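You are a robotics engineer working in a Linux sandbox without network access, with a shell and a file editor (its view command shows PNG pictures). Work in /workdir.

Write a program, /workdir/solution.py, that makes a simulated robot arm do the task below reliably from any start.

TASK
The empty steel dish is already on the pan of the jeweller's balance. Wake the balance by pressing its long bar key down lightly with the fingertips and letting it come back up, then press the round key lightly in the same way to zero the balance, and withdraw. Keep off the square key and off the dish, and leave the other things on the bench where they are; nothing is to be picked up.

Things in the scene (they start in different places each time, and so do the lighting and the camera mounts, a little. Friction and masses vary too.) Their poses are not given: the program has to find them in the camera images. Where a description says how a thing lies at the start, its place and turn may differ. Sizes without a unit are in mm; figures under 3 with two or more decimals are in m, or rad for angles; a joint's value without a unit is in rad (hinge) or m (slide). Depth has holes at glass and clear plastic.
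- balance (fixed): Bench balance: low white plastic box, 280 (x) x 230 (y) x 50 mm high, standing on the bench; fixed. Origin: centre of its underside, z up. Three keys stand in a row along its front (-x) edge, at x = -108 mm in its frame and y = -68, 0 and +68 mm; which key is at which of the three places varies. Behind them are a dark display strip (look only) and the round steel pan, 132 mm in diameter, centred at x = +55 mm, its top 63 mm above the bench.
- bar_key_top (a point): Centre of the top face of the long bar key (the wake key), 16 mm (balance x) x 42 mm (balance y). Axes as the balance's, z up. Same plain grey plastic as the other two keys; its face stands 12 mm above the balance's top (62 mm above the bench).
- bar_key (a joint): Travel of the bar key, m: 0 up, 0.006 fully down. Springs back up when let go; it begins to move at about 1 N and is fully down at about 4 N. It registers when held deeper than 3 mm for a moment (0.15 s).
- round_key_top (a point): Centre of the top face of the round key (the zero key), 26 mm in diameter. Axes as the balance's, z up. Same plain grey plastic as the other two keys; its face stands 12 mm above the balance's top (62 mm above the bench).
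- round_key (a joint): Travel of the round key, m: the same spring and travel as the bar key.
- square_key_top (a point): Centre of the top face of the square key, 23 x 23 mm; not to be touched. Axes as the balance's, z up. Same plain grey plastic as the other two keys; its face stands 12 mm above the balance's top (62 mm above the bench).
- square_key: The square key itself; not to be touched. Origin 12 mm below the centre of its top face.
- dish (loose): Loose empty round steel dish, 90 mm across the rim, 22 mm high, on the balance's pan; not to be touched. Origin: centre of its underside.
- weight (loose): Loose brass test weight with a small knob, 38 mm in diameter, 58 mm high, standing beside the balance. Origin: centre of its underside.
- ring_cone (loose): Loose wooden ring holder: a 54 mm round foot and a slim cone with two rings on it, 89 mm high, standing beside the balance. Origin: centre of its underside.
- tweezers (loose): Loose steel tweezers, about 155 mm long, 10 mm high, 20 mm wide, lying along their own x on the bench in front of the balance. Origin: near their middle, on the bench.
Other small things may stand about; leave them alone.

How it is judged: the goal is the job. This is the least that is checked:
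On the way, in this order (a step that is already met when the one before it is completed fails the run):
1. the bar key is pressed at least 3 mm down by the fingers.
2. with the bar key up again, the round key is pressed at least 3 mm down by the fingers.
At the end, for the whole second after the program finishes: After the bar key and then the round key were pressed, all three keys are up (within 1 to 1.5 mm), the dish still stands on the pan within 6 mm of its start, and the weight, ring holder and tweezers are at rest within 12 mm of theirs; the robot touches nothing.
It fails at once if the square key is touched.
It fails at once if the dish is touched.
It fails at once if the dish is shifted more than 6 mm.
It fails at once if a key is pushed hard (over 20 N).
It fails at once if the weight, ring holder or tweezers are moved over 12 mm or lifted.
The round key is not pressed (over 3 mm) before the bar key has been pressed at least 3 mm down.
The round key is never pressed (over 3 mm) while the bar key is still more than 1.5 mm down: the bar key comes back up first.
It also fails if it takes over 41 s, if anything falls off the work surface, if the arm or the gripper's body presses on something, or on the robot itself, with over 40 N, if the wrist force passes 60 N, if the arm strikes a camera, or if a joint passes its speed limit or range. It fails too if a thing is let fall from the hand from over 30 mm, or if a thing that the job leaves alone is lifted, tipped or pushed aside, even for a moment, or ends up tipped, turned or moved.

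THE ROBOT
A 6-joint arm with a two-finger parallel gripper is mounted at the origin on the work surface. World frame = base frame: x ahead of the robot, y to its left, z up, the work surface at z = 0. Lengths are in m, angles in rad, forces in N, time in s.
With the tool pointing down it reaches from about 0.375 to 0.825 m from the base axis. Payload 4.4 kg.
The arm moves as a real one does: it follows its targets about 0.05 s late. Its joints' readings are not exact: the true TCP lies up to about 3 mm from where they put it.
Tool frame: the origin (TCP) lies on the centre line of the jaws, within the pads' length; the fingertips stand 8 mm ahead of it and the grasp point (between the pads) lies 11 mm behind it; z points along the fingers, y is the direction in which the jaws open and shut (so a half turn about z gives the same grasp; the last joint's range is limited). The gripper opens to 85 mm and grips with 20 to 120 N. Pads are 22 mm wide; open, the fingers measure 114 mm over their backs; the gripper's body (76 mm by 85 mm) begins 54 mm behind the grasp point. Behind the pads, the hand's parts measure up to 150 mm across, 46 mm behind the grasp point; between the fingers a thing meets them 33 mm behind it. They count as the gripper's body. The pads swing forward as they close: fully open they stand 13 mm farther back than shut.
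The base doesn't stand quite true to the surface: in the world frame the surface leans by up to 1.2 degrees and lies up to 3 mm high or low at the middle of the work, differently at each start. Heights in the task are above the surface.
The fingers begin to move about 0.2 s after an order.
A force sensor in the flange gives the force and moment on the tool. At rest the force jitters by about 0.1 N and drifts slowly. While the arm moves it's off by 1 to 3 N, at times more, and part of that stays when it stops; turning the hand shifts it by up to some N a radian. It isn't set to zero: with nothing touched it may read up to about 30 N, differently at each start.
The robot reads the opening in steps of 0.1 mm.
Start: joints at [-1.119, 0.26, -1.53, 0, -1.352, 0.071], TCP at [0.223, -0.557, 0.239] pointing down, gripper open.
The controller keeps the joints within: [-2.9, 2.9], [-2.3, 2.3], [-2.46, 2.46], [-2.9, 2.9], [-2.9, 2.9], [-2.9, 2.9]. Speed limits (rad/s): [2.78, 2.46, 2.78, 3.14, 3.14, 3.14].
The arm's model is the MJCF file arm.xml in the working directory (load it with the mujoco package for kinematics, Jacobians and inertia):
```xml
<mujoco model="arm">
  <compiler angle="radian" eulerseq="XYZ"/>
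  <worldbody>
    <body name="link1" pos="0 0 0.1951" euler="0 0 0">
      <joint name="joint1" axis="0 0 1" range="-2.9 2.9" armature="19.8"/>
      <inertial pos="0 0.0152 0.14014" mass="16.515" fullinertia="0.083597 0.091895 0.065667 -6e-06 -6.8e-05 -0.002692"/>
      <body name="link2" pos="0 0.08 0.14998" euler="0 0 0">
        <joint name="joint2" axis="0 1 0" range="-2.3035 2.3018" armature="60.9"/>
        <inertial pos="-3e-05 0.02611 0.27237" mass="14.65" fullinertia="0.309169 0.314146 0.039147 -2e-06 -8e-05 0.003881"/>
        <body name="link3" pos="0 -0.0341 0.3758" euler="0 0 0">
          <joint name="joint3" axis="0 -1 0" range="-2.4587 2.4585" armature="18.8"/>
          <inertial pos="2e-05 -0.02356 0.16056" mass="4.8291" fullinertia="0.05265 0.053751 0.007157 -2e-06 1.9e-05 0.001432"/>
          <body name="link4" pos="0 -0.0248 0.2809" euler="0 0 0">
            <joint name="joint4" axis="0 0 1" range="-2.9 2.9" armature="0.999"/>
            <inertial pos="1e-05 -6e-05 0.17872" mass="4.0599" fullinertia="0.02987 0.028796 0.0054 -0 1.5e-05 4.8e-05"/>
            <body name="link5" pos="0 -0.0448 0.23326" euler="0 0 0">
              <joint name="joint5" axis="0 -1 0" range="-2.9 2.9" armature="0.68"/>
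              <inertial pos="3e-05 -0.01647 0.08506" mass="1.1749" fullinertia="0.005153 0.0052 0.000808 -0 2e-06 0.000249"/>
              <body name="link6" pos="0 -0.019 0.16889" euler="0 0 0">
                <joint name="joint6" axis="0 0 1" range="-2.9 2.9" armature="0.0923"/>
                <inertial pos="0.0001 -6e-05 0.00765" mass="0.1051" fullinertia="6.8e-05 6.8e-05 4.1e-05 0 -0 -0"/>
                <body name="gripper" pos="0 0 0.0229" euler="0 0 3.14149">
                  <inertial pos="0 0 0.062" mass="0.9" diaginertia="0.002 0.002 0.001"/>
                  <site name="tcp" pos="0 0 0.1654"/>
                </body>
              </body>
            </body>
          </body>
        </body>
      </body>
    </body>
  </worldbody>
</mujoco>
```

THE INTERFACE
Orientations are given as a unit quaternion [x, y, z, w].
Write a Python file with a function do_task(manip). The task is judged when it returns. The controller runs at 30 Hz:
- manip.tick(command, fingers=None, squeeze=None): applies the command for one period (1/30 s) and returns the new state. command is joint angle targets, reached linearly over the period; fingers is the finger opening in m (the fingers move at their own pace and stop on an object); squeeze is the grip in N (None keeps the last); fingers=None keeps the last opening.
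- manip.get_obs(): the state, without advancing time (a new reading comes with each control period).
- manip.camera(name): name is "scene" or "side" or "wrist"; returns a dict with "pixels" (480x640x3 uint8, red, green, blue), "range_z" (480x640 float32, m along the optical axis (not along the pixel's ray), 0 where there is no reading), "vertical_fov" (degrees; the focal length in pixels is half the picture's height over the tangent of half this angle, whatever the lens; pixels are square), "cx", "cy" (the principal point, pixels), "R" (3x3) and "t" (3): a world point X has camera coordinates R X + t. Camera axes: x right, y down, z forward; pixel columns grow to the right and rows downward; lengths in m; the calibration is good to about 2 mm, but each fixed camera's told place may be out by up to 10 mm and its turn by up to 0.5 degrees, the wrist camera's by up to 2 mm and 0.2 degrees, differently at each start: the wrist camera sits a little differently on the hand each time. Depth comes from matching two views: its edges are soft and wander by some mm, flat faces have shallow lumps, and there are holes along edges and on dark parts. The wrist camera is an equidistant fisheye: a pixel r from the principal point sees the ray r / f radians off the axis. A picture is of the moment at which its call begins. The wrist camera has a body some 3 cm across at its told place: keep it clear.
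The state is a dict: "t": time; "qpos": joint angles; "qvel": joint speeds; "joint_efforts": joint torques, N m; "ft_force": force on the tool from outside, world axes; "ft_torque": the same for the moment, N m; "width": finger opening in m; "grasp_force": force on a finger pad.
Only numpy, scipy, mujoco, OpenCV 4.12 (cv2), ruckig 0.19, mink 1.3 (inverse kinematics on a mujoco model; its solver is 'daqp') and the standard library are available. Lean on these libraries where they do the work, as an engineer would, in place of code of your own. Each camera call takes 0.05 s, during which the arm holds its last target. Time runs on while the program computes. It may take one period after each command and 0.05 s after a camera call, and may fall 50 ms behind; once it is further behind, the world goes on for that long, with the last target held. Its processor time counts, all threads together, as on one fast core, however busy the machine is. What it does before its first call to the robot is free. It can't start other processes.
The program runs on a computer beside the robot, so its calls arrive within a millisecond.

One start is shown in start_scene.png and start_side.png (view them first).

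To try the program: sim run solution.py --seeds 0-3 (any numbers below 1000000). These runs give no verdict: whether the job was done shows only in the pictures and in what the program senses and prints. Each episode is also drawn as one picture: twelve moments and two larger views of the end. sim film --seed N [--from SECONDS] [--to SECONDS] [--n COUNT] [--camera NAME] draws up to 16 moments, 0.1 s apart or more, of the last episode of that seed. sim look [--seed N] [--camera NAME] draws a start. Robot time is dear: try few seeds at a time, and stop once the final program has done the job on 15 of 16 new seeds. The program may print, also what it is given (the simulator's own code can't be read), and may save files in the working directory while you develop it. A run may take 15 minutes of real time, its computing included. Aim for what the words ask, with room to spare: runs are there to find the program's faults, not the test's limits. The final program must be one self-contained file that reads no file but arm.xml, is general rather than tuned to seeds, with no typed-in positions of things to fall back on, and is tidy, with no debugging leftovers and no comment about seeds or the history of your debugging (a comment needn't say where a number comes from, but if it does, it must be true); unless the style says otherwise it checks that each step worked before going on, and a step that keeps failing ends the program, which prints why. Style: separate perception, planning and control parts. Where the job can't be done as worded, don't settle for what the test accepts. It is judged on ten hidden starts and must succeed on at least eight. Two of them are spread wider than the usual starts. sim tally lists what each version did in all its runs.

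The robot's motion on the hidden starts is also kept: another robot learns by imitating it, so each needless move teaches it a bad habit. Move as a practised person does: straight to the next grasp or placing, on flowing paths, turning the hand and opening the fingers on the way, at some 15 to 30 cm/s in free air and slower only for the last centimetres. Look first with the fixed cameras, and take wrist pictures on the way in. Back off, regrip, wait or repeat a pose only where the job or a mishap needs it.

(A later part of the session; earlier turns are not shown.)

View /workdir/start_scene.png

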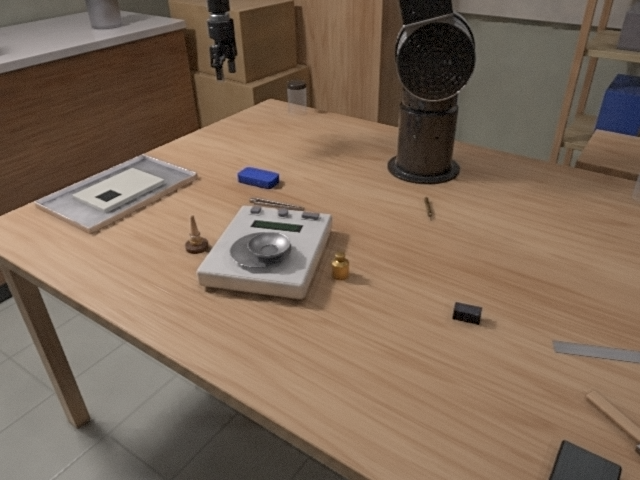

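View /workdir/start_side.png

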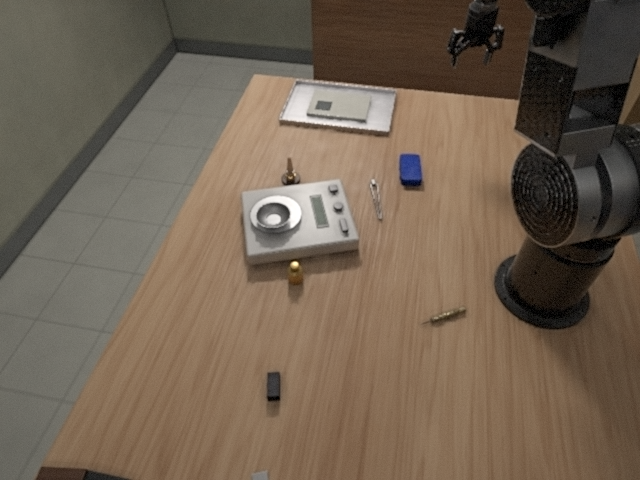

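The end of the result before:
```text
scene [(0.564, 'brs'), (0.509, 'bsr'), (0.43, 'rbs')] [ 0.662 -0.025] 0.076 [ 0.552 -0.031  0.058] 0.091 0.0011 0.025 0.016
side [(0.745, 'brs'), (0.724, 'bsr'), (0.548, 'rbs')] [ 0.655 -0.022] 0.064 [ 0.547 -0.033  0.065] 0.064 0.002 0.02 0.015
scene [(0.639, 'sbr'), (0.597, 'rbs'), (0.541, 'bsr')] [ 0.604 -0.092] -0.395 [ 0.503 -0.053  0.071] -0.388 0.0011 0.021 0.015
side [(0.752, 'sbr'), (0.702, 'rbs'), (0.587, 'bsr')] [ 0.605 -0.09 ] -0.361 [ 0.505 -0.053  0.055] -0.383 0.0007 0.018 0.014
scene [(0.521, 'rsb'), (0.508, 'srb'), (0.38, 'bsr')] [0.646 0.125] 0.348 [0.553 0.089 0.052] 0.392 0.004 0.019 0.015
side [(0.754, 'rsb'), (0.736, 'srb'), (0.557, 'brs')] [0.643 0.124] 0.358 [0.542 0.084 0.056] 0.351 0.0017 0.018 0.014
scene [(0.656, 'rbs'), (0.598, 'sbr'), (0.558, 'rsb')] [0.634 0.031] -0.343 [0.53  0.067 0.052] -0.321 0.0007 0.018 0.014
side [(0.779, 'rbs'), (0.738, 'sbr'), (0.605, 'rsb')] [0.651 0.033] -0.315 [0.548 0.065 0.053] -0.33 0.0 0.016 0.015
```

```bash
cd /workdir; sim run exp.py --seeds 1-2; cat > pl.py <<'E'
import pickle,glob,sys,numpy as np,mujoco,cv2
m=mujoco.MjModel.from_xml_path('arm.xml'); d=mujoco.MjData(m)
def fk(q): d.qpos[:]=q; mujoco.mj_kinematics(m,d); return d.site_xpos[0].copy()-[0,0,.008]
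def load(f):
    e=pickle.load(open(f,'rb')); T=np.array([o['t'] for c,o in e['ticks']]); C=np.array([fk(c) for c,o in e['ticks']]); P=np.array([fk(o['qpos']) for c,o in e['ticks']]); F=np.array([o['ft_force'] for c,o in e['ticks']])
    return e,T,C,P,F
E
python -c "import matplotlib; print(matplotlib.__version__)"; ls data pics
```

```text
seed 1: ran (15.13 s)
  peaks (forces smoothed over 0.04 s; joint_speed as a share of its limit): {'wrist_N': 22.38, 'joint_speed': 0.23}
  printed:
    [(np.float64(0.7530914942423502), ('round', 'square', 'bar')), (np.float64(0.7345830400784811), ('square', 'round', 'bar')), (np.float64(0.5573626259962717), ('bar', 'round', 'square'))]
    Balance(centre=array([0.64387092, 0.12060344]), yaw=np.float64(0.3451218736456587), top=array([-0.02085789, -0.00257748,  0.05502345])) 0.0017109424936369226
    [ 0.22286205 -0.55673544  0.23072309 -1.19002247]
    [(np.float64(0.6541182597478231), ('square', 'round', 'bar')), (np.float64(0.6525492866834005), ('round', 'square', 'bar')), (np.float64(0.5023907124996185), ('bar', 'square', 'round'))]
    Balance(centre=array([0.64305481, 0.12954851]), yaw=np.float64(0.3824180038653258), top=array([-0.02085789, -0.00257748,  0.06196003])) 0.0012927114954038397
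    [(np.float64(0.6632595459620158), ('square', 'round', 'bar')), (np.float64(0.6623608867327372), ('round', 'square', 'bar')), (np.float64(0.5013697445392609), ('bar', 'square', 'round'))]
    Balance(centre=array([0.6431792 , 0.12923925]), yaw=np.float64(0.3824180038653258), top=array([-0.02085789, -0.00257748,  0.06200323])) 0.0013333333333333391
seed 2: ran (15.0 s)
  peaks (forces smoothed over 0.04 s; joint_speed as a share of its limit): {'wrist_N': 21.16, 'joint_speed': 0.21}
  printed:
    [(np.float64(0.7739722927411398), ('round', 'bar', 'square')), (np.float64(0.7331671317418417), ('square', 'bar', 'round')), (np.float64(0.6069725453853607), ('round', 'square', 'bar'))]
    Balance(centre=array([0.64965893, 0.03044817]), yaw=np.float64(-0.32861751544502654), top=array([0.00983179, 0.01783807, 0.03421362])) 0.0006880648235196505
    [ 0.22287694 -0.55672803  0.23072512 -1.19000683]
    [(np.float64(0.6391436258951823), ('round', 'bar', 'square')), (np.float64(0.5747334559758505), ('square', 'bar', 'round')), (np.float64(0.4899630943934123), ('round', 'square', 'bar'))]
    Balance(centre=array([0.63212667, 0.0255088 ]), yaw=np.float64(-0.32861751544502654), top=array([0.00983179, 0.01783807, 0.04461167])) 0.0006666666666666696
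    [(np.float64(0.6160685022672018), ('round', 'bar', 'square')), (np.float64(0.5681463082631429), ('square', 'bar', 'round')), (np.float64(0.48511327306429547), ('round', 'square', 'bar'))]
    Balance(centre=array([0.63206469, 0.02636893]), yaw=np.float64(-0.32126470677833574), top=array([0.00983179, 0.01783807, 0.04475532])) 0.00033333333333333826
seed 1 drawn, picture: /workdir/pics/film_6_1.png
seed 2 drawn, picture: /workdir/pics/film_6_2.png
2 run
data:
e1799217355634.pkl
e1799217356570.pkl
s0_30956.pkl
s1_30973.pkl
s2_31105.pkl
s3_31730.pkl

pics:
a.png
b.png
film_6_1.png
film_6_2.png
look_1.png
Traceback (most recent call last):
  File "<string>", line 1, in <module>
    import matplotlib; print(matplotlib.__version__)
    ^^^^^^^^^^^^^^^^^
ModuleNotFoundError: No module named 'matplotlib'
```

```bash
cd /workdir; cat > t3.py <<'E'
from pl import *
rows=[]
for f in sorted(glob.glob('data/e*.pkl'))[-2:]:
    e,T,C,P,F=load(f); print(f)
    for i in range(len(T)):
        k=min(e['marks'],key=lambda k:np.linalg.norm(k-P[i]))
        if P[i,2]-k[2]<.02 or i%8==0: print(f"{T[i]:.2f} cmd {1e3*(C[i,2]-k[2]):6.2f} z {1e3*(P[i,2]-k[2]):6.2f} F",(F[i]-F[0]).round(2), round(e['ticks'][i][1]['width'],4)) if f==sorted(glob.glob('data/e*.pkl'))[-2] else 0
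    rows.append(np.hstack([c['pixels'][...,::-1] for n,t,c in e['cams'] if n=='wrist'][:3]))
cv2.imwrite('pics/a.png',np.vstack(rows))
E
python t3.py
```

View /workdir/pics/a.png

```text
data/e1799217355634.pkl
0.13 cmd 168.27 z 168.27 F [0. 0. 0.] 0.0854
0.40 cmd 166.84 z 167.18 F [-0.03 -0.98  1.11] 0.0732
0.67 cmd 161.04 z 161.19 F [-0.52  0.14 -1.3 ] 0.0335
0.93 cmd 153.12 z 156.00 F [-0.28  1.08 -0.46] 0.0
1.20 cmd 145.18 z 148.11 F [ 1.33  1.55 -0.49] 0.0
1.47 cmd 137.23 z 140.05 F [ 2.35  3.35 -1.16] 0.0
1.73 cmd 129.28 z 132.25 F [ 1.62  3.65 -0.56] 0.0
2.00 cmd 121.34 z 124.33 F [ 2.08  3.99 -0.45] 0.0
2.27 cmd 113.39 z 118.68 F [3.57 4.4  1.44] 0.0
2.53 cmd 105.44 z 106.24 F [1.32 6.55 0.37] 0.0
2.80 cmd  97.49 z  98.85 F [1.45 5.47 1.69] 0.0
3.12 cmd  89.64 z  92.57 F [2.72 6.05 0.77] 0.0
3.43 cmd  84.02 z  82.29 F [1.42 6.64 0.24] 0.0
3.70 cmd  83.00 z  83.86 F [ 0.89  6.94 -0.86] 0.0
4.02 cmd  83.14 z  83.72 F [ 1.08  7.39 -0.25] 0.0
4.28 cmd  89.66 z  85.02 F [ 1.06  7.61 -0.41] 0.0
4.55 cmd  86.92 z  89.15 F [ 1.45  7.29 -0.06] 0.0
4.82 cmd  55.00 z  72.44 F [1.55 7.61 1.04] 0.0
5.08 cmd  18.29 z  19.05 F [ 0.4   8.1  -0.45] 0.0
5.12 cmd  15.53 z  14.90 F [ 1.25  7.29 -0.22] 0.0
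5.15 cmd  13.43 z  11.59 F [1.41 7.16 0.11] 0.0
5.18 cmd  11.98 z   9.15 F [1.19 7.51 0.24] 0.0
5.22 cmd  11.05 z   7.58 F [ 1.32  7.91 -0.46] 0.0
5.25 cmd  10.48 z   6.83 F [ 1.05  7.87 -0.96] 0.0
5.28 cmd  10.13 z   6.77 F [1.19 7.56 0.07] 0.0
5.32 cmd   9.86 z   6.75 F [1.03 7.48 0.48] 0.0
5.35 cmd   9.60 z   6.76 F [1.15 7.35 0.23] 0.0
5.38 cmd   9.33 z   6.77 F [1.01 7.4  0.28] 0.0
5.42 cmd   9.06 z   6.86 F [1.26 7.36 0.02] 0.0
5.45 cmd   8.80 z   7.03 F [1.07 7.21 0.2 ] 0.0
5.48 cmd   8.53 z   7.24 F [1.02 7.6  0.2 ] 0.0
5.52 cmd   8.26 z   7.46 F [1.13 7.26 0.65] 0.0
5.55 cmd   8.00 z   7.67 F [1.39 7.32 0.42] 0.0
5.58 cmd   7.73 z   7.85 F [1.09 7.48 0.34] 0.0
5.62 cmd   7.46 z   7.97 F [0.8  7.59 0.25] 0.0
5.65 cmd   7.20 z   8.02 F [ 0.92  7.41 -0.03] 0.0
5.68 cmd   6.93 z   7.93 F [0.92 7.42 0.11] 0.0
5.72 cmd   6.66 z   7.73 F [0.73 7.42 0.03] 0.0
5.75 cmd   6.40 z   7.49 F [1.04 7.83 0.2 ] 0.0
5.78 cmd   6.13 z   7.25 F [1.1  7.29 0.1 ] 0.0
5.82 cmd   5.86 z   7.04 F [0.84 7.22 0.08] 0.0
5.85 cmd   5.60 z   6.90 F [0.91 7.26 0.26] 0.0
5.88 cmd   5.33 z   6.80 F [0.8  7.28 0.16] 0.0
5.92 cmd   5.06 z   6.75 F [0.7  7.18 0.13] 0.0
5.95 cmd   4.80 z   6.74 F [ 0.57  7.46 -0.01] 0.0
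5.98 cmd   4.53 z   6.73 F [0.28 7.06 0.31] 0.0
6.02 cmd   4.26 z   6.73 F [0.75 7.57 0.17] 0.0
6.05 cmd   4.00 z   6.74 F [0.98 7.25 0.44] 0.0
6.08 cmd   3.73 z   6.73 F [1.19 7.08 0.55] 0.0
6.12 cmd   3.46 z   6.67 F [0.92 7.5  0.32] 0.0
6.15 cmd   3.20 z   6.47 F [0.89 7.48 0.34] 0.0
6.18 cmd   2.93 z   6.15 F [0.83 7.31 0.49] 0.0
6.22 cmd   2.66 z   5.71 F [0.69 7.72 0.73] 0.0
6.25 cmd   2.40 z   5.17 F [0.79 7.88 0.78] 0.0
6.28 cmd   2.13 z   4.57 F [0.86 7.53 0.08] 0.0
6.32 cmd   1.86 z   3.84 F [ 0.6   7.53 -0.2 ] 0.0
6.35 cmd   1.60 z   3.03 F [ 0.6   7.26 -0.25] 0.0
6.38 cmd   1.33 z   2.21 F [ 0.6   7.51 -0.04] 0.0
6.42 cmd   1.06 z   1.47 F [1.   7.63 0.5 ] 0.0
6.45 cmd   0.80 z   0.84 F [ 1.28  7.43 -0.05] 0.0
6.48 cmd   0.53 z   0.34 F [ 1.44  7.34 -0.21] 0.0
6.52 cmd   0.26 z  -0.03 F [1.24 7.12 0.14] 0.0
6.55 cmd  -0.00 z  -0.30 F [1.52 7.71 0.26] 0.0
6.58 cmd  -0.27 z  -0.48 F [1.39 7.44 0.31] 0.0
6.62 cmd  -0.54 z  -0.62 F [1.45 7.51 0.1 ] 0.0
6.65 cmd  -0.80 z  -0.75 F [1.5  7.48 0.28] 0.0
6.68 cmd  -1.07 z  -0.86 F [1.24 7.31 0.22] 0.0
6.72 cmd  -1.34 z  -0.98 F [1.23 7.16 0.38] 0.0
6.75 cmd  -1.60 z  -1.11 F [1.57 7.56 0.43] 0.0
6.78 cmd  -1.87 z  -1.26 F [0.99 7.41 0.62] 0.0
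6.82 cmd  -2.14 z  -1.43 F [0.68 7.35 0.96] 0.0
6.85 cmd  -2.40 z  -1.63 F [0.54 7.45 1.27] 0.0
6.88 cmd  -2.67 z  -1.86 F [0.59 7.45 1.42] 0.0
6.92 cmd  -2.94 z  -2.10 F [0.03 7.37 1.37] 0.0
6.95 cmd  -3.20 z  -2.35 F [0.12 7.36 1.72] 0.0
6.98 cmd  -3.47 z  -2.65 F [0.59 7.18 1.88] 0.0
7.02 cmd  -3.74 z  -3.04 F [2.1  7.62 2.24] 0.0
7.05 cmd  -4.00 z  -3.47 F [3.45 7.93 1.87] 0.0
7.08 cmd  -4.27 z  -3.88 F [3.14 7.98 2.69] 0.0
7.12 cmd  -4.54 z  -4.23 F [2.73 8.44 2.78] 0.0
7.15 cmd  -4.80 z  -4.55 F [3.17 8.35 2.86] 0.0
7.18 cmd  -5.07 z  -4.82 F [2.89 8.06 2.55] 0.0
7.22 cmd  -5.34 z  -5.06 F [2.96 8.28 2.99] -0.0
7.25 cmd  -5.60 z  -5.28 F [2.4  7.79 3.06] -0.0
7.28 cmd  -5.87 z  -5.51 F [2.43 7.5  3.15] -0.0
7.32 cmd  -6.14 z  -5.74 F [1.9  7.45 3.66] -0.0
7.35 cmd  -6.40 z  -5.99 F [1.5  7.37 3.59] -0.0
7.38 cmd  -6.67 z  -6.25 F [1.66 7.59 3.87] -0.0
7.42 cmd  -6.94 z  -6.52 F [1.6  7.54 3.74] -0.0
7.45 cmd  -7.20 z  -6.79 F [1.89 7.79 4.13] -0.0
7.48 cmd  -7.47 z  -7.06 F [1.63 7.91 4.16] -0.0
7.52 cmd  -7.74 z  -7.34 F [1.42 7.89 4.46] -0.0
7.55 cmd  -8.00 z  -7.57 F [ 0.47  7.78 11.18] 0.0
7.58 cmd  -8.00 z  -7.73 F [-0.29  7.96 17.72] 0.0
7.62 cmd  -8.00 z  -7.84 F [-0.23  8.56 21.35] 0.0
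7.65 cmd  -8.00 z  -7.86 F [-0.03  8.33 22.7 ] 0.0
7.68 cmd  -8.00 z  -7.87 F [-0.11  8.17 22.85] 0.0
7.72 cmd  -8.00 z  -7.87 F [-0.11  8.36 22.89] 0.0
7.75 cmd  -8.00 z  -7.86 F [-0.14  8.11 22.89] 0.0
7.78 cmd  -8.00 z  -7.87 F [-0.21  8.18 22.57] 0.0
7.82 cmd  -8.00 z  -7.86 F [-0.16  8.29 22.91] 0.0
7.85 cmd  -8.00 z  -7.86 F [-0.19  8.41 22.76] 0.0
7.88 cmd  -8.00 z  -7.87 F [-0.2   8.26 22.81] 0.0
7.92 cmd  -8.00 z  -7.87 F [-0.26  8.32 22.67] 0.0
7.95 cmd  -8.00 z  -7.86 F [-0.13  8.3  22.65] 0.0
7.98 cmd  -7.98 z  -7.87 F [-0.18  8.19 22.7 ] 0.0
8.02 cmd  -7.80 z  -7.87 F [-0.16  8.3  22.91] 0.0
8.05 cmd  -7.34 z  -7.86 F [-0.12  8.54 22.75] 0.0
8.08 cmd  -6.56 z  -7.86 F [-0.03  8.21 22.85] 0.0
8.12 cmd  -5.60 z  -7.86 F [-0.3   8.25 22.9 ] 0.0
8.15 cmd  -4.60 z  -7.87 F [-0.17  8.39 22.79] 0.0
8.18 cmd  -3.60 z  -7.87 F [ 0.17  8.36 22.71] 0.0
8.22 cmd  -2.60 z  -7.85 F [-0.26  8.47 21.66] 0.0
8.25 cmd  -1.60 z  -7.71 F [ 1.13  8.61 16.63] 0.0
8.28 cmd  -0.60 z  -7.42 F [ 6.39 10.1   6.52] 0.0
8.32 cmd   0.40 z  -7.02 F [3.87 8.2  3.86] -0.0
8.35 cmd   1.40 z  -6.48 F [3.48 8.14 3.34] -0.0
8.38 cmd   2.40 z  -5.81 F [3.67 8.2  3.64] -0.0
8.42 cmd   3.40 z  -4.99 F [3.56 8.28 3.04] -0.0
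8.45 cmd   4.40 z  -3.99 F [3.42 8.2  1.45] -0.0
8.48 cmd   5.40 z  -2.81 F [2.74 8.14 0.94] -0.0
8.52 cmd   6.40 z  -1.46 F [1.41 7.79 0.95] -0.0
8.55 cmd   7.40 z  -0.04 F [ 0.98  7.81 -0.04] 0.0
8.58 cmd   8.40 z   1.46 F [ 1.21  7.8  -0.46] 0.0
8.62 cmd   9.40 z   2.96 F [ 0.99  7.93 -0.8 ] 0.0
8.65 cmd  10.40 z   4.60 F [ 0.7   7.47 -0.27] 0.0
8.68 cmd  11.40 z   6.35 F [ 1.14  7.31 -0.67] 0.0
8.72 cmd  12.40 z   8.16 F [ 0.87  7.28 -0.54] 0.0
8.75 cmd  13.40 z   9.97 F [1.61 7.42 0.02] 0.0
8.78 cmd  14.40 z  11.69 F [ 1.61  7.62 -0.35] 0.0
8.82 cmd  15.40 z  13.26 F [1.24 6.84 0.27] 0.0
8.85 cmd  16.40 z  14.68 F [1.38 7.   0.37] 0.0
8.88 cmd  17.40 z  15.92 F [0.98 7.   0.14] 0.0
8.92 cmd  18.40 z  17.00 F [ 0.35  7.57 -0.14] 0.0
8.95 cmd  19.40 z  17.96 F [ 0.94  7.43 -0.37] 0.0
8.98 cmd  20.40 z  18.86 F [ 1.    7.44 -0.32] 0.0
9.02 cmd  21.40 z  19.72 F [ 1.14  7.04 -0.65] 0.0
9.08 cmd  23.40 z  21.48 F [ 1.51  6.94 -0.32] 0.0
9.35 cmd  29.96 z  29.83 F [0.87 7.19 0.23] 0.0
9.62 cmd  29.98 z  31.30 F [0.77 8.04 0.32] 0.0
9.88 cmd  29.79 z  33.15 F [1.27 7.26 0.54] 0.0
10.15 cmd  30.01 z  29.16 F [1.79 6.6  1.07] 0.0
10.42 cmd  29.33 z  28.41 F [ 1.52  7.67 -0.17] 0.0
10.68 cmd  13.93 z  23.97 F [1.17 6.57 1.13] 0.0
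10.75 cmd  11.37 z  18.45 F [ 1.67  7.72 -0.24] 0.0
10.78 cmd  10.64 z  15.41 F [ 1.67  8.96 -0.2 ] 0.0
10.82 cmd  10.07 z  12.59 F [ 0.52  8.36 -0.21] 0.0
10.85 cmd   9.54 z  10.22 F [0.5  8.43 0.42] 0.0
10.88 cmd   9.00 z   8.43 F [ 1.24  7.16 -0.44] 0.0
10.92 cmd   8.47 z   7.22 F [ 1.41  7.66 -0.15] 0.0
10.95 cmd   7.94 z   6.52 F [1.32 7.69 0.03] 0.0
10.98 cmd   7.40 z   6.24 F [1.26 7.3  0.03] 0.0
11.02 cmd   6.87 z   6.19 F [1.28 7.42 0.18] 0.0
11.05 cmd   6.34 z   6.16 F [1.11 7.62 0.46] 0.0
11.08 cmd   5.80 z   6.14 F [0.84 7.53 0.71] 0.0
11.12 cmd   5.27 z   6.08 F [1.42 7.43 0.16] 0.0
11.15 cmd   4.74 z   6.00 F [ 1.44  7.37 -0.3 ] 0.0
11.18 cmd   4.20 z   5.87 F [1.29 7.4  0.22] 0.0
11.22 cmd   3.67 z   5.67 F [1.34 7.5  0.6 ] 0.0
11.25 cmd   3.14 z   5.34 F [1.39 7.32 0.46] 0.0
11.28 cmd   2.60 z   4.88 F [1.34 7.23 0.3 ] 0.0
11.32 cmd   2.07 z   4.30 F [1.29 7.93 0.5 ] 0.0
11.35 cmd   1.54 z   3.62 F [1.62 7.75 0.11] 0.0
11.38 cmd   1.00 z   2.87 F [1.62 7.34 0.59] 0.0
11.42 cmd   0.47 z   2.06 F [ 1.63  7.44 -0.08] 0.0
11.45 cmd  -0.06 z   1.25 F [1.49 6.94 0.1 ] 0.0
11.48 cmd  -0.60 z   0.44 F [1.46 7.18 0.18] 0.0
11.52 cmd  -1.13 z  -0.33 F [1.65 6.84 0.28] 0.0
11.55 cmd  -1.66 z  -1.06 F [1.45 7.16 0.64] 0.0
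11.58 cmd  -2.20 z  -1.73 F [1.81 7.61 1.38] 0.0
11.62 cmd  -2.73 z  -2.34 F [0.98 7.46 1.31] 0.0
11.65 cmd  -3.26 z  -2.88 F [1.27 7.15 1.78] 0.0
11.68 cmd  -3.80 z  -3.37 F [0.7  6.87 1.78] 0.0
11.72 cmd  -4.33 z  -3.85 F [0.57 6.73 2.25] 0.0
11.75 cmd  -4.86 z  -4.30 F [0.35 7.31 2.5 ] 0.0
11.78 cmd  -5.40 z  -4.75 F [0.03 7.19 2.35] 0.0
11.82 cmd  -5.93 z  -5.21 F [-0.49  7.12  2.91] 0.0
11.85 cmd  -6.46 z  -5.68 F [-1.08  6.74  3.75] 0.0
11.88 cmd  -6.46 z  -6.17 F [-0.82  7.21  3.6 ] 0.0
11.92 cmd  -6.46 z  -6.57 F [0.52 7.57 3.58] 0.0
11.95 cmd  -6.46 z  -6.83 F [1.26 7.34 3.8 ] 0.0
11.98 cmd  -6.46 z  -6.94 F [1.86 7.39 3.64] 0.0
12.02 cmd  -6.46 z  -6.97 F [1.79 7.59 3.89] 0.0
12.05 cmd  -6.46 z  -6.97 F [1.62 7.53 3.84] 0.0
12.08 cmd  -6.46 z  -6.96 F [1.79 7.4  3.78] 0.0
12.12 cmd  -6.46 z  -6.96 F [1.68 7.57 3.94] 0.0
12.15 cmd  -6.46 z  -6.96 F [1.62 7.67 3.71] 0.0
12.18 cmd  -6.46 z  -6.96 F [1.69 7.53 3.78] 0.0
12.22 cmd  -6.46 z  -6.97 F [1.87 7.63 3.83] 0.0
12.25 cmd  -6.46 z  -6.96 F [1.9  7.68 3.85] 0.0
12.28 cmd  -6.44 z  -6.97 F [1.84 7.6  3.83] 0.0
12.32 cmd  -6.27 z  -6.96 F [1.68 7.64 3.91] 0.0
12.35 cmd  -5.80 z  -6.97 F [1.81 7.44 3.93] 0.0
12.38 cmd  -4.89 z  -6.96 F [1.73 7.48 3.8 ] 0.0
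12.42 cmd  -3.43 z  -6.96 F [1.77 7.35 3.96] 0.0
12.45 cmd  -1.41 z  -6.94 F [1.65 7.47 3.75] 0.0
12.48 cmd   1.13 z  -6.63 F [4.74 8.62 3.29] 0.0
12.52 cmd   4.08 z  -5.85 F [3.84 8.29 3.91] -0.0
12.55 cmd   7.30 z  -4.41 F [4.04 7.92 2.69] -0.0
12.58 cmd  10.62 z  -2.27 F [2.73 8.32 0.57] -0.0
12.62 cmd  13.95 z   0.51 F [ 1.32  7.51 -0.24] -0.0
12.65 cmd  17.26 z   4.03 F [1.   7.49 0.21] 0.0
12.68 cmd  20.40 z   8.25 F [0.49 7.14 0.28] 0.0
12.72 cmd  23.24 z  13.01 F [-0.02  6.12  1.13] 0.0
12.75 cmd  25.63 z  18.01 F [-0.07  6.15  1.04] 0.0
12.82 cmd  28.76 z  27.33 F [1.91 7.4  0.82] 0.0
13.08 cmd  31.58 z  34.45 F [1.24 7.93 0.03] 0.0
13.35 cmd  57.90 z  43.47 F [ 1.88  7.09 -1.37] 0.0
13.62 cmd  87.18 z  89.55 F [0.8  6.98 0.73] 0.0
data/e1799217356570.pkl
```

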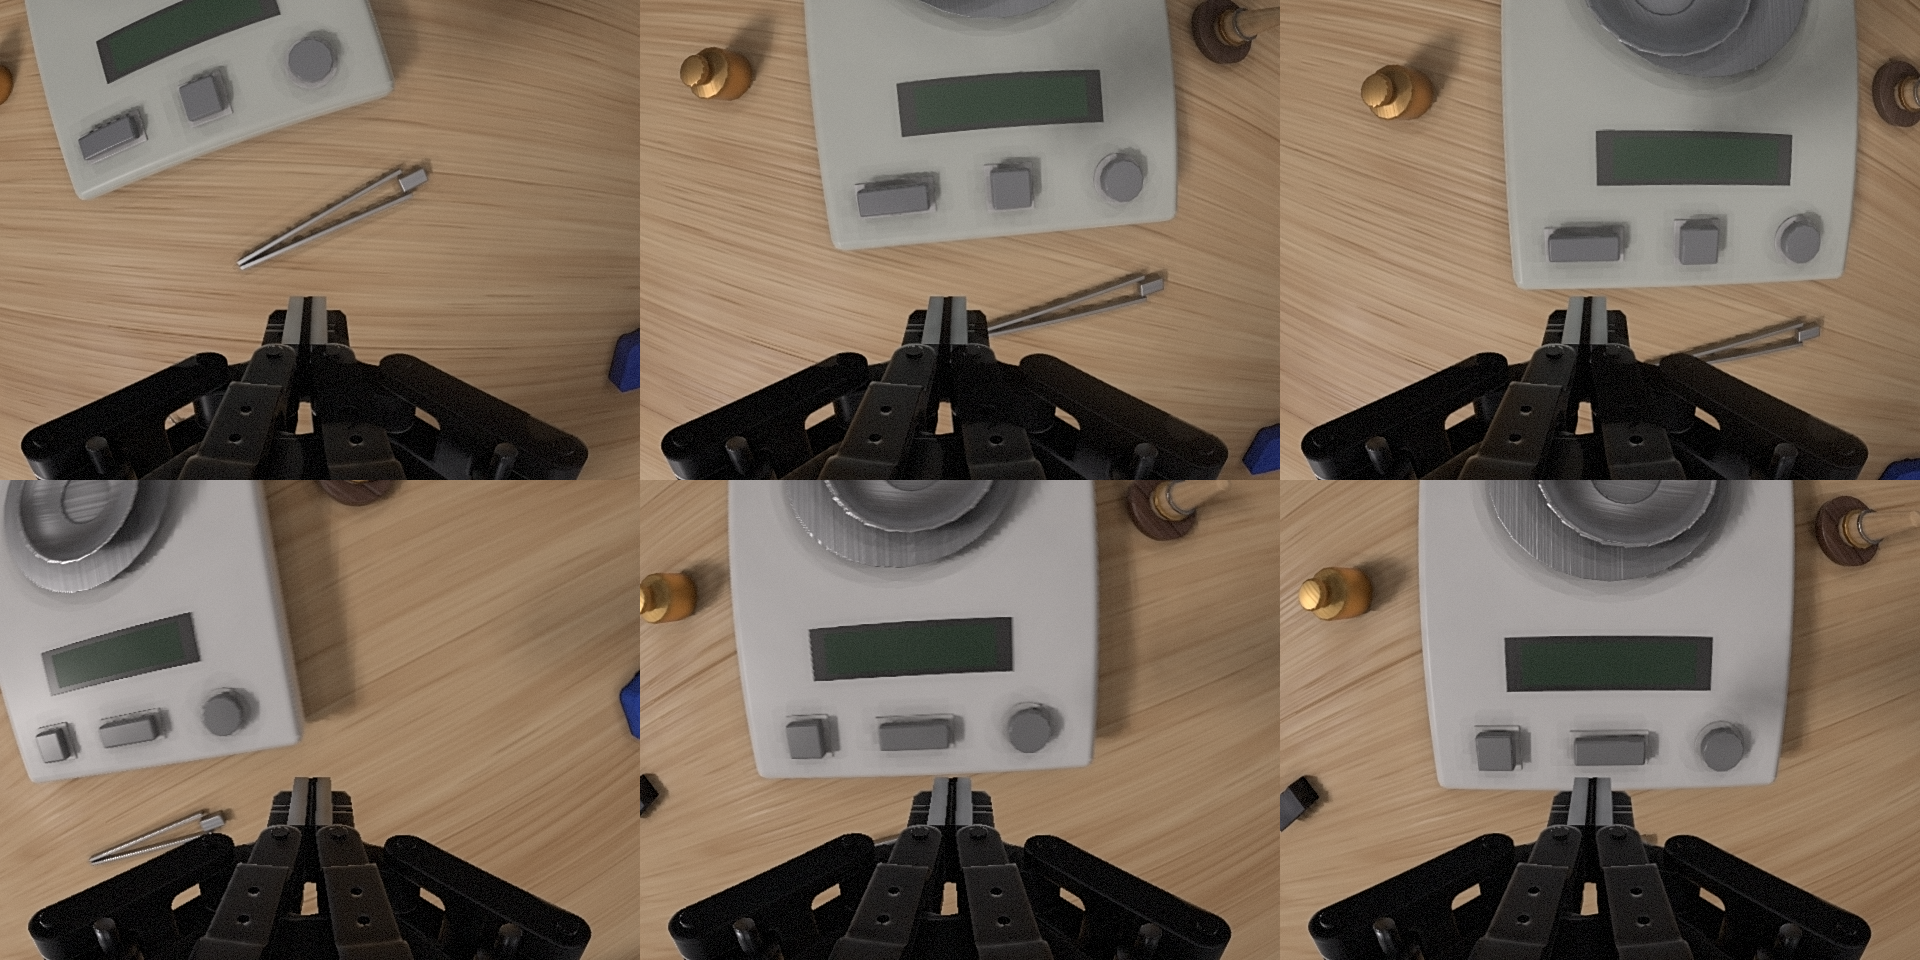

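```bash
cd /workdir; cat > t4.py <<'E'
from pl import *
np.set_printoptions(linewidth=200,suppress=True,precision=3)
for f in sorted(glob.glob('data/e*.pkl'))[-2:]:
    e,T,C,P,F=load(f)
    qc=np.array([c for c,o in e['ticks']]); q=np.array([o['qpos'] for c,o in e['ticks']]); v=np.array([o['qvel'] for c,o in e['ticks']]); tau=np.array([o['joint_efforts'] for c,o in e['ticks']])
    G=[];Md=[]
    for a,b in zip(q,v):
        d.qpos[:]=a; d.qvel[:]=b; mujoco.mj_forward(m,d); G.append(d.qfrc_bias.copy()); M=np.zeros((6,6)); mujoco.mj_fullM(m,d,M) if False else None
    G=np.array(G); u=tau-G
    s=np.searchsorted(T,4.3)
    if f==sorted(glob.glob('data/e*.pkl'))[-2]:
        for i in range(s,s+75): print(round(T[i],2),(qc[i]-q[i])[[1,2,4]]*1e3,v[i][[1,2,4]]*1e3,u[i][[1,2,4]])
    for j in range(6):
        n=np.arange(s+5,len(T)-1)
        E=qc[:,j]-q[:,j]; I=np.cumsum(E)/30; dq=np.r_[0,np.diff(qc[:,j])]*30
        A=np.c_[E[n],v[n,j],dq[n],dq[n-1],dq[n-2],dq[n-3],I[n],qc[n,j]-qc[s,j],np.ones(len(n))]
        c=np.linalg.lstsq(A,u[n,j],rcond=None)[0]; print(j,c,np.std(A@c-u[n,j]),np.std(u[n,j]))
E
python t4.py
```

```text
4.32 [-4.709  3.408 -5.894] [-43.483   0.266 -59.466] [-40.173  25.758  -5.862]
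4.35 [-3.34   3.454 -4.579] [-42.937   0.469 -31.918] [-30.643  27.784  -6.067]
4.38 [-1.973  3.457 -3.781] [-38.631   0.286 -17.716] [-23.264  29.663  -6.292]
4.42 [-0.785  3.435 -3.22 ] [-30.93    1.021 -14.687] [-18.746  31.586  -6.391]
4.45 [ 0.274  3.278 -2.482] [-21.413   0.148  -8.538] [-15.716  32.906  -6.311]
4.48 [ 1.319  2.659 -1.398] [-11.608   8.707   2.102] [-12.85   29.896  -6.044]
4.52 [2.457 1.47  0.402] [ 0.518 10.597  0.161] [-7.784 25.365 -4.71 ]
4.55 [ 4.04  -0.135  3.351] [-1.23   2.458  0.779] [10.097 20.448 -1.783]
4.58 [ 6.344 -2.063  7.613] [-0.392 -0.33  -0.115] [36.144 11.831  3.164]
4.62 [ 9.361 -4.583 12.977] [ 8.596  0.616 40.111] [65.55  -1.511  9.194]
4.65 [12.585 -7.622 16.025] [ 31.291   0.903 185.392] [ 90.178 -18.834   9.332]
4.68 [ 15.571 -11.08   16.457] [ 64.603  -3.814 259.131] [108.732 -38.586   7.826]
4.72 [ 17.934 -14.183  16.293] [104.949 -36.348 280.617] [119.855 -51.812   7.114]
4.75 [ 19.349 -16.134  16.273] [147.809 -80.978 291.028] [122.497 -57.151   7.076]
4.78 [ 19.664 -16.566  16.237] [ 187.459 -125.014  300.197] [116.911 -55.553   7.096]
4.82 [ 18.882 -15.573  15.943] [ 222.949 -158.748  307.835] [104.275 -48.997   7.042]
4.85 [ 17.202 -13.536  15.539] [ 248.843 -178.323  306.391] [ 87.206 -40.076   7.017]
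4.88 [ 14.933 -10.976  15.194] [ 264.615 -182.342  303.697] [ 68.722 -31.111   7.076]
4.92 [12.421 -8.354 14.908] [ 271.896 -174.084  302.042] [ 51.274 -23.738   7.159]
4.95 [ 9.911 -6.025 14.596] [ 270.704 -155.906  300.63 ] [ 36.179 -18.702   7.177]
4.98 [ 7.483 -4.154 14.033] [ 260.919 -133.967  296.282] [ 23.161 -15.934   7.105]
5.02 [ 5.133 -2.733 13.079] [ 245.099 -111.525  285.442] [ 11.314 -14.893   6.926]
5.05 [ 2.84  -1.738 11.756] [225.375 -87.598 264.189] [  0.027 -14.974   6.69 ]
5.08 [ 0.562 -1.025 10.083] [199.251 -67.274 234.4  ] [-11.087 -15.616   6.455]
5.12 [-1.646 -0.556  8.204] [167.16  -50.857 198.919] [-21.425 -16.473   6.257]
5.15 [-3.645 -0.229  6.32 ] [130.911 -35.483 159.916] [-29.676 -17.439   6.144]
5.18 [-5.311 -0.032  4.527] [ 93.173 -23.235 118.806] [-34.728 -18.405   6.096]
5.22 [-6.401  0.069  3.004] [ 54.145 -12.29   81.973] [-35.168 -19.463   6.115]
5.25 [-6.762  0.045  1.875] [16.561 -4.241 53.314] [-29.912 -20.711   6.201]
5.28 [-6.355 -0.116  1.157] [-2.127  3.246 33.318] [-28.138 -21.861   6.325]
5.32 [-5.988 -0.229  0.802] [ 0.068  0.413 20.657] [-35.698 -22.122   6.391]
5.35 [-5.587 -0.384  0.73 ] [ 1.059 -0.153 15.158] [-41.14  -22.647   6.505]
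5.38 [-5.166 -0.505  0.758] [-2.741 -0.131 14.878] [-43.117 -23.382   6.579]
5.42 [-4.605 -0.632  0.753] [-7.177 -0.759 16.022] [-41.904 -24.251   6.587]
5.45 [-3.914 -0.775  0.741] [-10.529   0.326  16.827] [-39.503 -25.216   6.582]
5.48 [-3.134 -0.905  0.729] [-12.36    1.226  15.361] [-36.529 -26.283   6.565]
5.52 [-2.328 -1.039  0.713] [-12.489  -0.617  15.602] [-33.453 -27.44    6.568]
5.55 [-1.544 -1.169  0.71 ] [-11.775  -0.573  16.109] [-30.652 -28.679   6.562]
5.58 [-0.82  -1.301  0.702] [-8.084  0.789 15.803] [-28.411 -30.015   6.563]
5.62 [-0.209 -1.434  0.699] [-5.033  0.149 15.321] [-26.875 -31.421   6.561]
5.65 [ 0.267 -1.556  0.698] [-0.58  -0.287 15.293] [-26.102 -32.626   6.565]
5.68 [ 0.663 -1.474  0.666] [  0.571 -11.114  17.153] [-23.644 -30.706   6.503]
5.72 [ 1.05  -1.154  0.667] [ -0.348 -15.553  13.812] [-20.142 -28.521   6.543]
5.75 [ 1.44  -0.731  0.687] [  0.053 -17.057  15.716] [-16.253 -26.554   6.553]
5.78 [ 1.837 -0.31   0.708] [  0.123 -15.769  15.362] [-11.933 -25.107   6.578]
5.82 [2.221 0.027 0.706] [ -0.004 -12.286  14.384] [ -7.196 -24.271   6.585]
5.85 [2.621 0.245 0.702] [ 0.08  -8.756 15.871] [ -2.039 -23.999   6.581]
5.88 [3.016 0.345 0.703] [-0.179 -3.868 16.566] [  3.539 -24.204   6.59 ]
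5.92 [3.405 0.329 0.696] [-0.216 -1.371 14.447] [  9.535 -24.696   6.583]
5.95 [3.799 0.234 0.689] [ 0.164 -0.066 16.066] [ 15.964 -25.299   6.573]
5.98 [4.187 0.115 0.677] [ 0.342  0.863 14.777] [ 22.811 -25.798   6.571]
6.02 [ 4.587 -0.009  0.679] [ 0.243 -0.023 15.883] [ 30.083 -26.269   6.571]
6.05 [ 4.983 -0.141  0.678] [-0.605 -0.557 15.06 ] [ 37.779 -26.794   6.568]
6.08 [ 5.37  -0.263  0.684] [ 0.359  0.867 16.014] [ 45.284 -27.435   6.568]
6.12 [ 5.64  -0.39   0.668] [ 7.752  0.409 15.351] [ 49.    -28.142   6.555]
6.15 [ 5.68  -0.509  0.668] [14.617  0.031 14.973] [ 50.35  -28.927   6.568]
6.18 [ 5.478 -0.632  0.67 ] [21.065  0.826 15.853] [ 49.702 -29.798   6.57 ]
6.22 [ 5.049 -0.763  0.672] [27.78   0.573 14.897] [ 47.558 -30.751   6.559]
6.25 [ 4.44  -0.879  0.676] [32.433 -0.14  15.067] [ 44.42  -31.765   6.565]
6.28 [ 3.732 -0.999  0.672] [34.418 -1.087 16.03 ] [ 40.811 -32.26    6.558]
6.32 [ 2.958 -0.888  0.647] [ 35.105 -10.033  14.023] [ 37.367 -30.09    6.507]
6.35 [ 2.2   -0.574  0.658] [ 34.299 -15.361  15.59 ] [ 34.186 -27.822   6.541]
6.38 [ 1.487 -0.193  0.683] [ 31.501 -15.282  15.882] [ 31.619 -25.911   6.575]
6.42 [0.899 0.171 0.696] [ 28.155 -12.775  15.113] [ 29.835 -24.606   6.595]
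6.45 [0.436 0.437 0.703] [23.783 -9.098 14.811] [ 28.882 -23.914   6.596]
6.48 [0.118 0.57  0.695] [19.575 -6.001 15.108] [ 28.744 -23.813   6.598]
6.52 [-0.068  0.593  0.695] [15.569 -1.794 15.74 ] [ 29.318 -24.129   6.581]
6.55 [-0.121  0.517  0.686] [11.582  0.247 15.932] [ 30.451 -24.716   6.588]
6.58 [-0.072  0.392  0.672] [ 9.102  0.662 15.094] [ 31.951 -24.959   6.57 ]
6.62 [0.063 0.275 0.665] [ 6.597 -0.375 15.889] [ 33.6   -25.205   6.571]
6.65 [0.226 0.15  0.665] [ 6.166  0.299 14.435] [ 35.214 -25.535   6.564]
6.68 [0.427 0.038 0.669] [ 6.743 -0.149 15.534] [ 36.657 -25.955   6.577]
6.72 [ 0.612 -0.08   0.677] [ 6.719  0.767 15.025] [ 37.81  -26.442   6.571]
6.75 [ 0.768 -0.201  0.667] [ 8.464  0.968 15.499] [ 38.621 -26.987   6.562]
6.78 [ 0.887 -0.313  0.676] [ 8.582 -0.036 12.121] [ 39.085 -27.618   6.579]
0 [ 4475.227  -428.499   -79.779   962.248 -1142.941   535.317 18922.209  -865.127 -1375.076] 0.9275888583864326 14.107117082073216
1 [ 6644.459  -266.026   123.861    50.3     222.275  -301.623 11059.424  -173.956  -201.21 ] 11.654519946221173 43.486785210400846
2 [ 4266.495  -239.8    -248.241   267.006   220.323  -189.195 18546.527  -865.244   -34.103] 1.9966127408284084 25.949437256704844
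3 [-1.572e+02 -2.838e+00  2.871e+07  2.141e+07  1.703e+07  9.333e+06  5.706e+03 -1.073e+09  9.994e-01] 0.029745024931456237 0.9581158656808704
4 [1270.761  -13.227  -13.956   -7.666  -35.202   19.046 2419.414  -68.701  -32.137] 1.8225461613790395 6.432440116349834
5 [ 374.463   -2.336   -9.306   -1.997   -0.624   -1.479 1628.396  -70.801   -1.65 ] 0.006455500814636018 0.6894268282065711
0 [ 5028.726  -453.191   103.086   215.026  -253.368   187.417 22103.225  -972.784 -1395.245] 0.3378228562295045 19.422852724250525
1 [ 6192.779  -491.939  -805.988  1059.868   551.315  -615.073 21413.193 -1230.373  -277.581] 12.94765691761014 44.74843619744425
2 [ 4311.987  -237.601   -11.953   156.222  -117.411    40.172 17311.532  -699.893    48.788] 1.0086703930013021 24.249642256997664
3 [ 4.726e+01  7.767e+00  2.313e+07  1.489e+07  1.039e+07  4.881e+06  5.234e+03 -1.063e+09  6.885e-01] 0.05229137943240357 0.899886425702819
4 [1171.127   -1.637   26.961  -53.008  -65.97    50.342 1549.275  -25.421  -20.647] 2.109839167843205 6.067208029228262
5 [ 403.732   -1.72   -11.545    0.688   -3.856   -0.643 1239.305  -51.521  -28.299] 0.03884541036678582 0.39036669105940874
```

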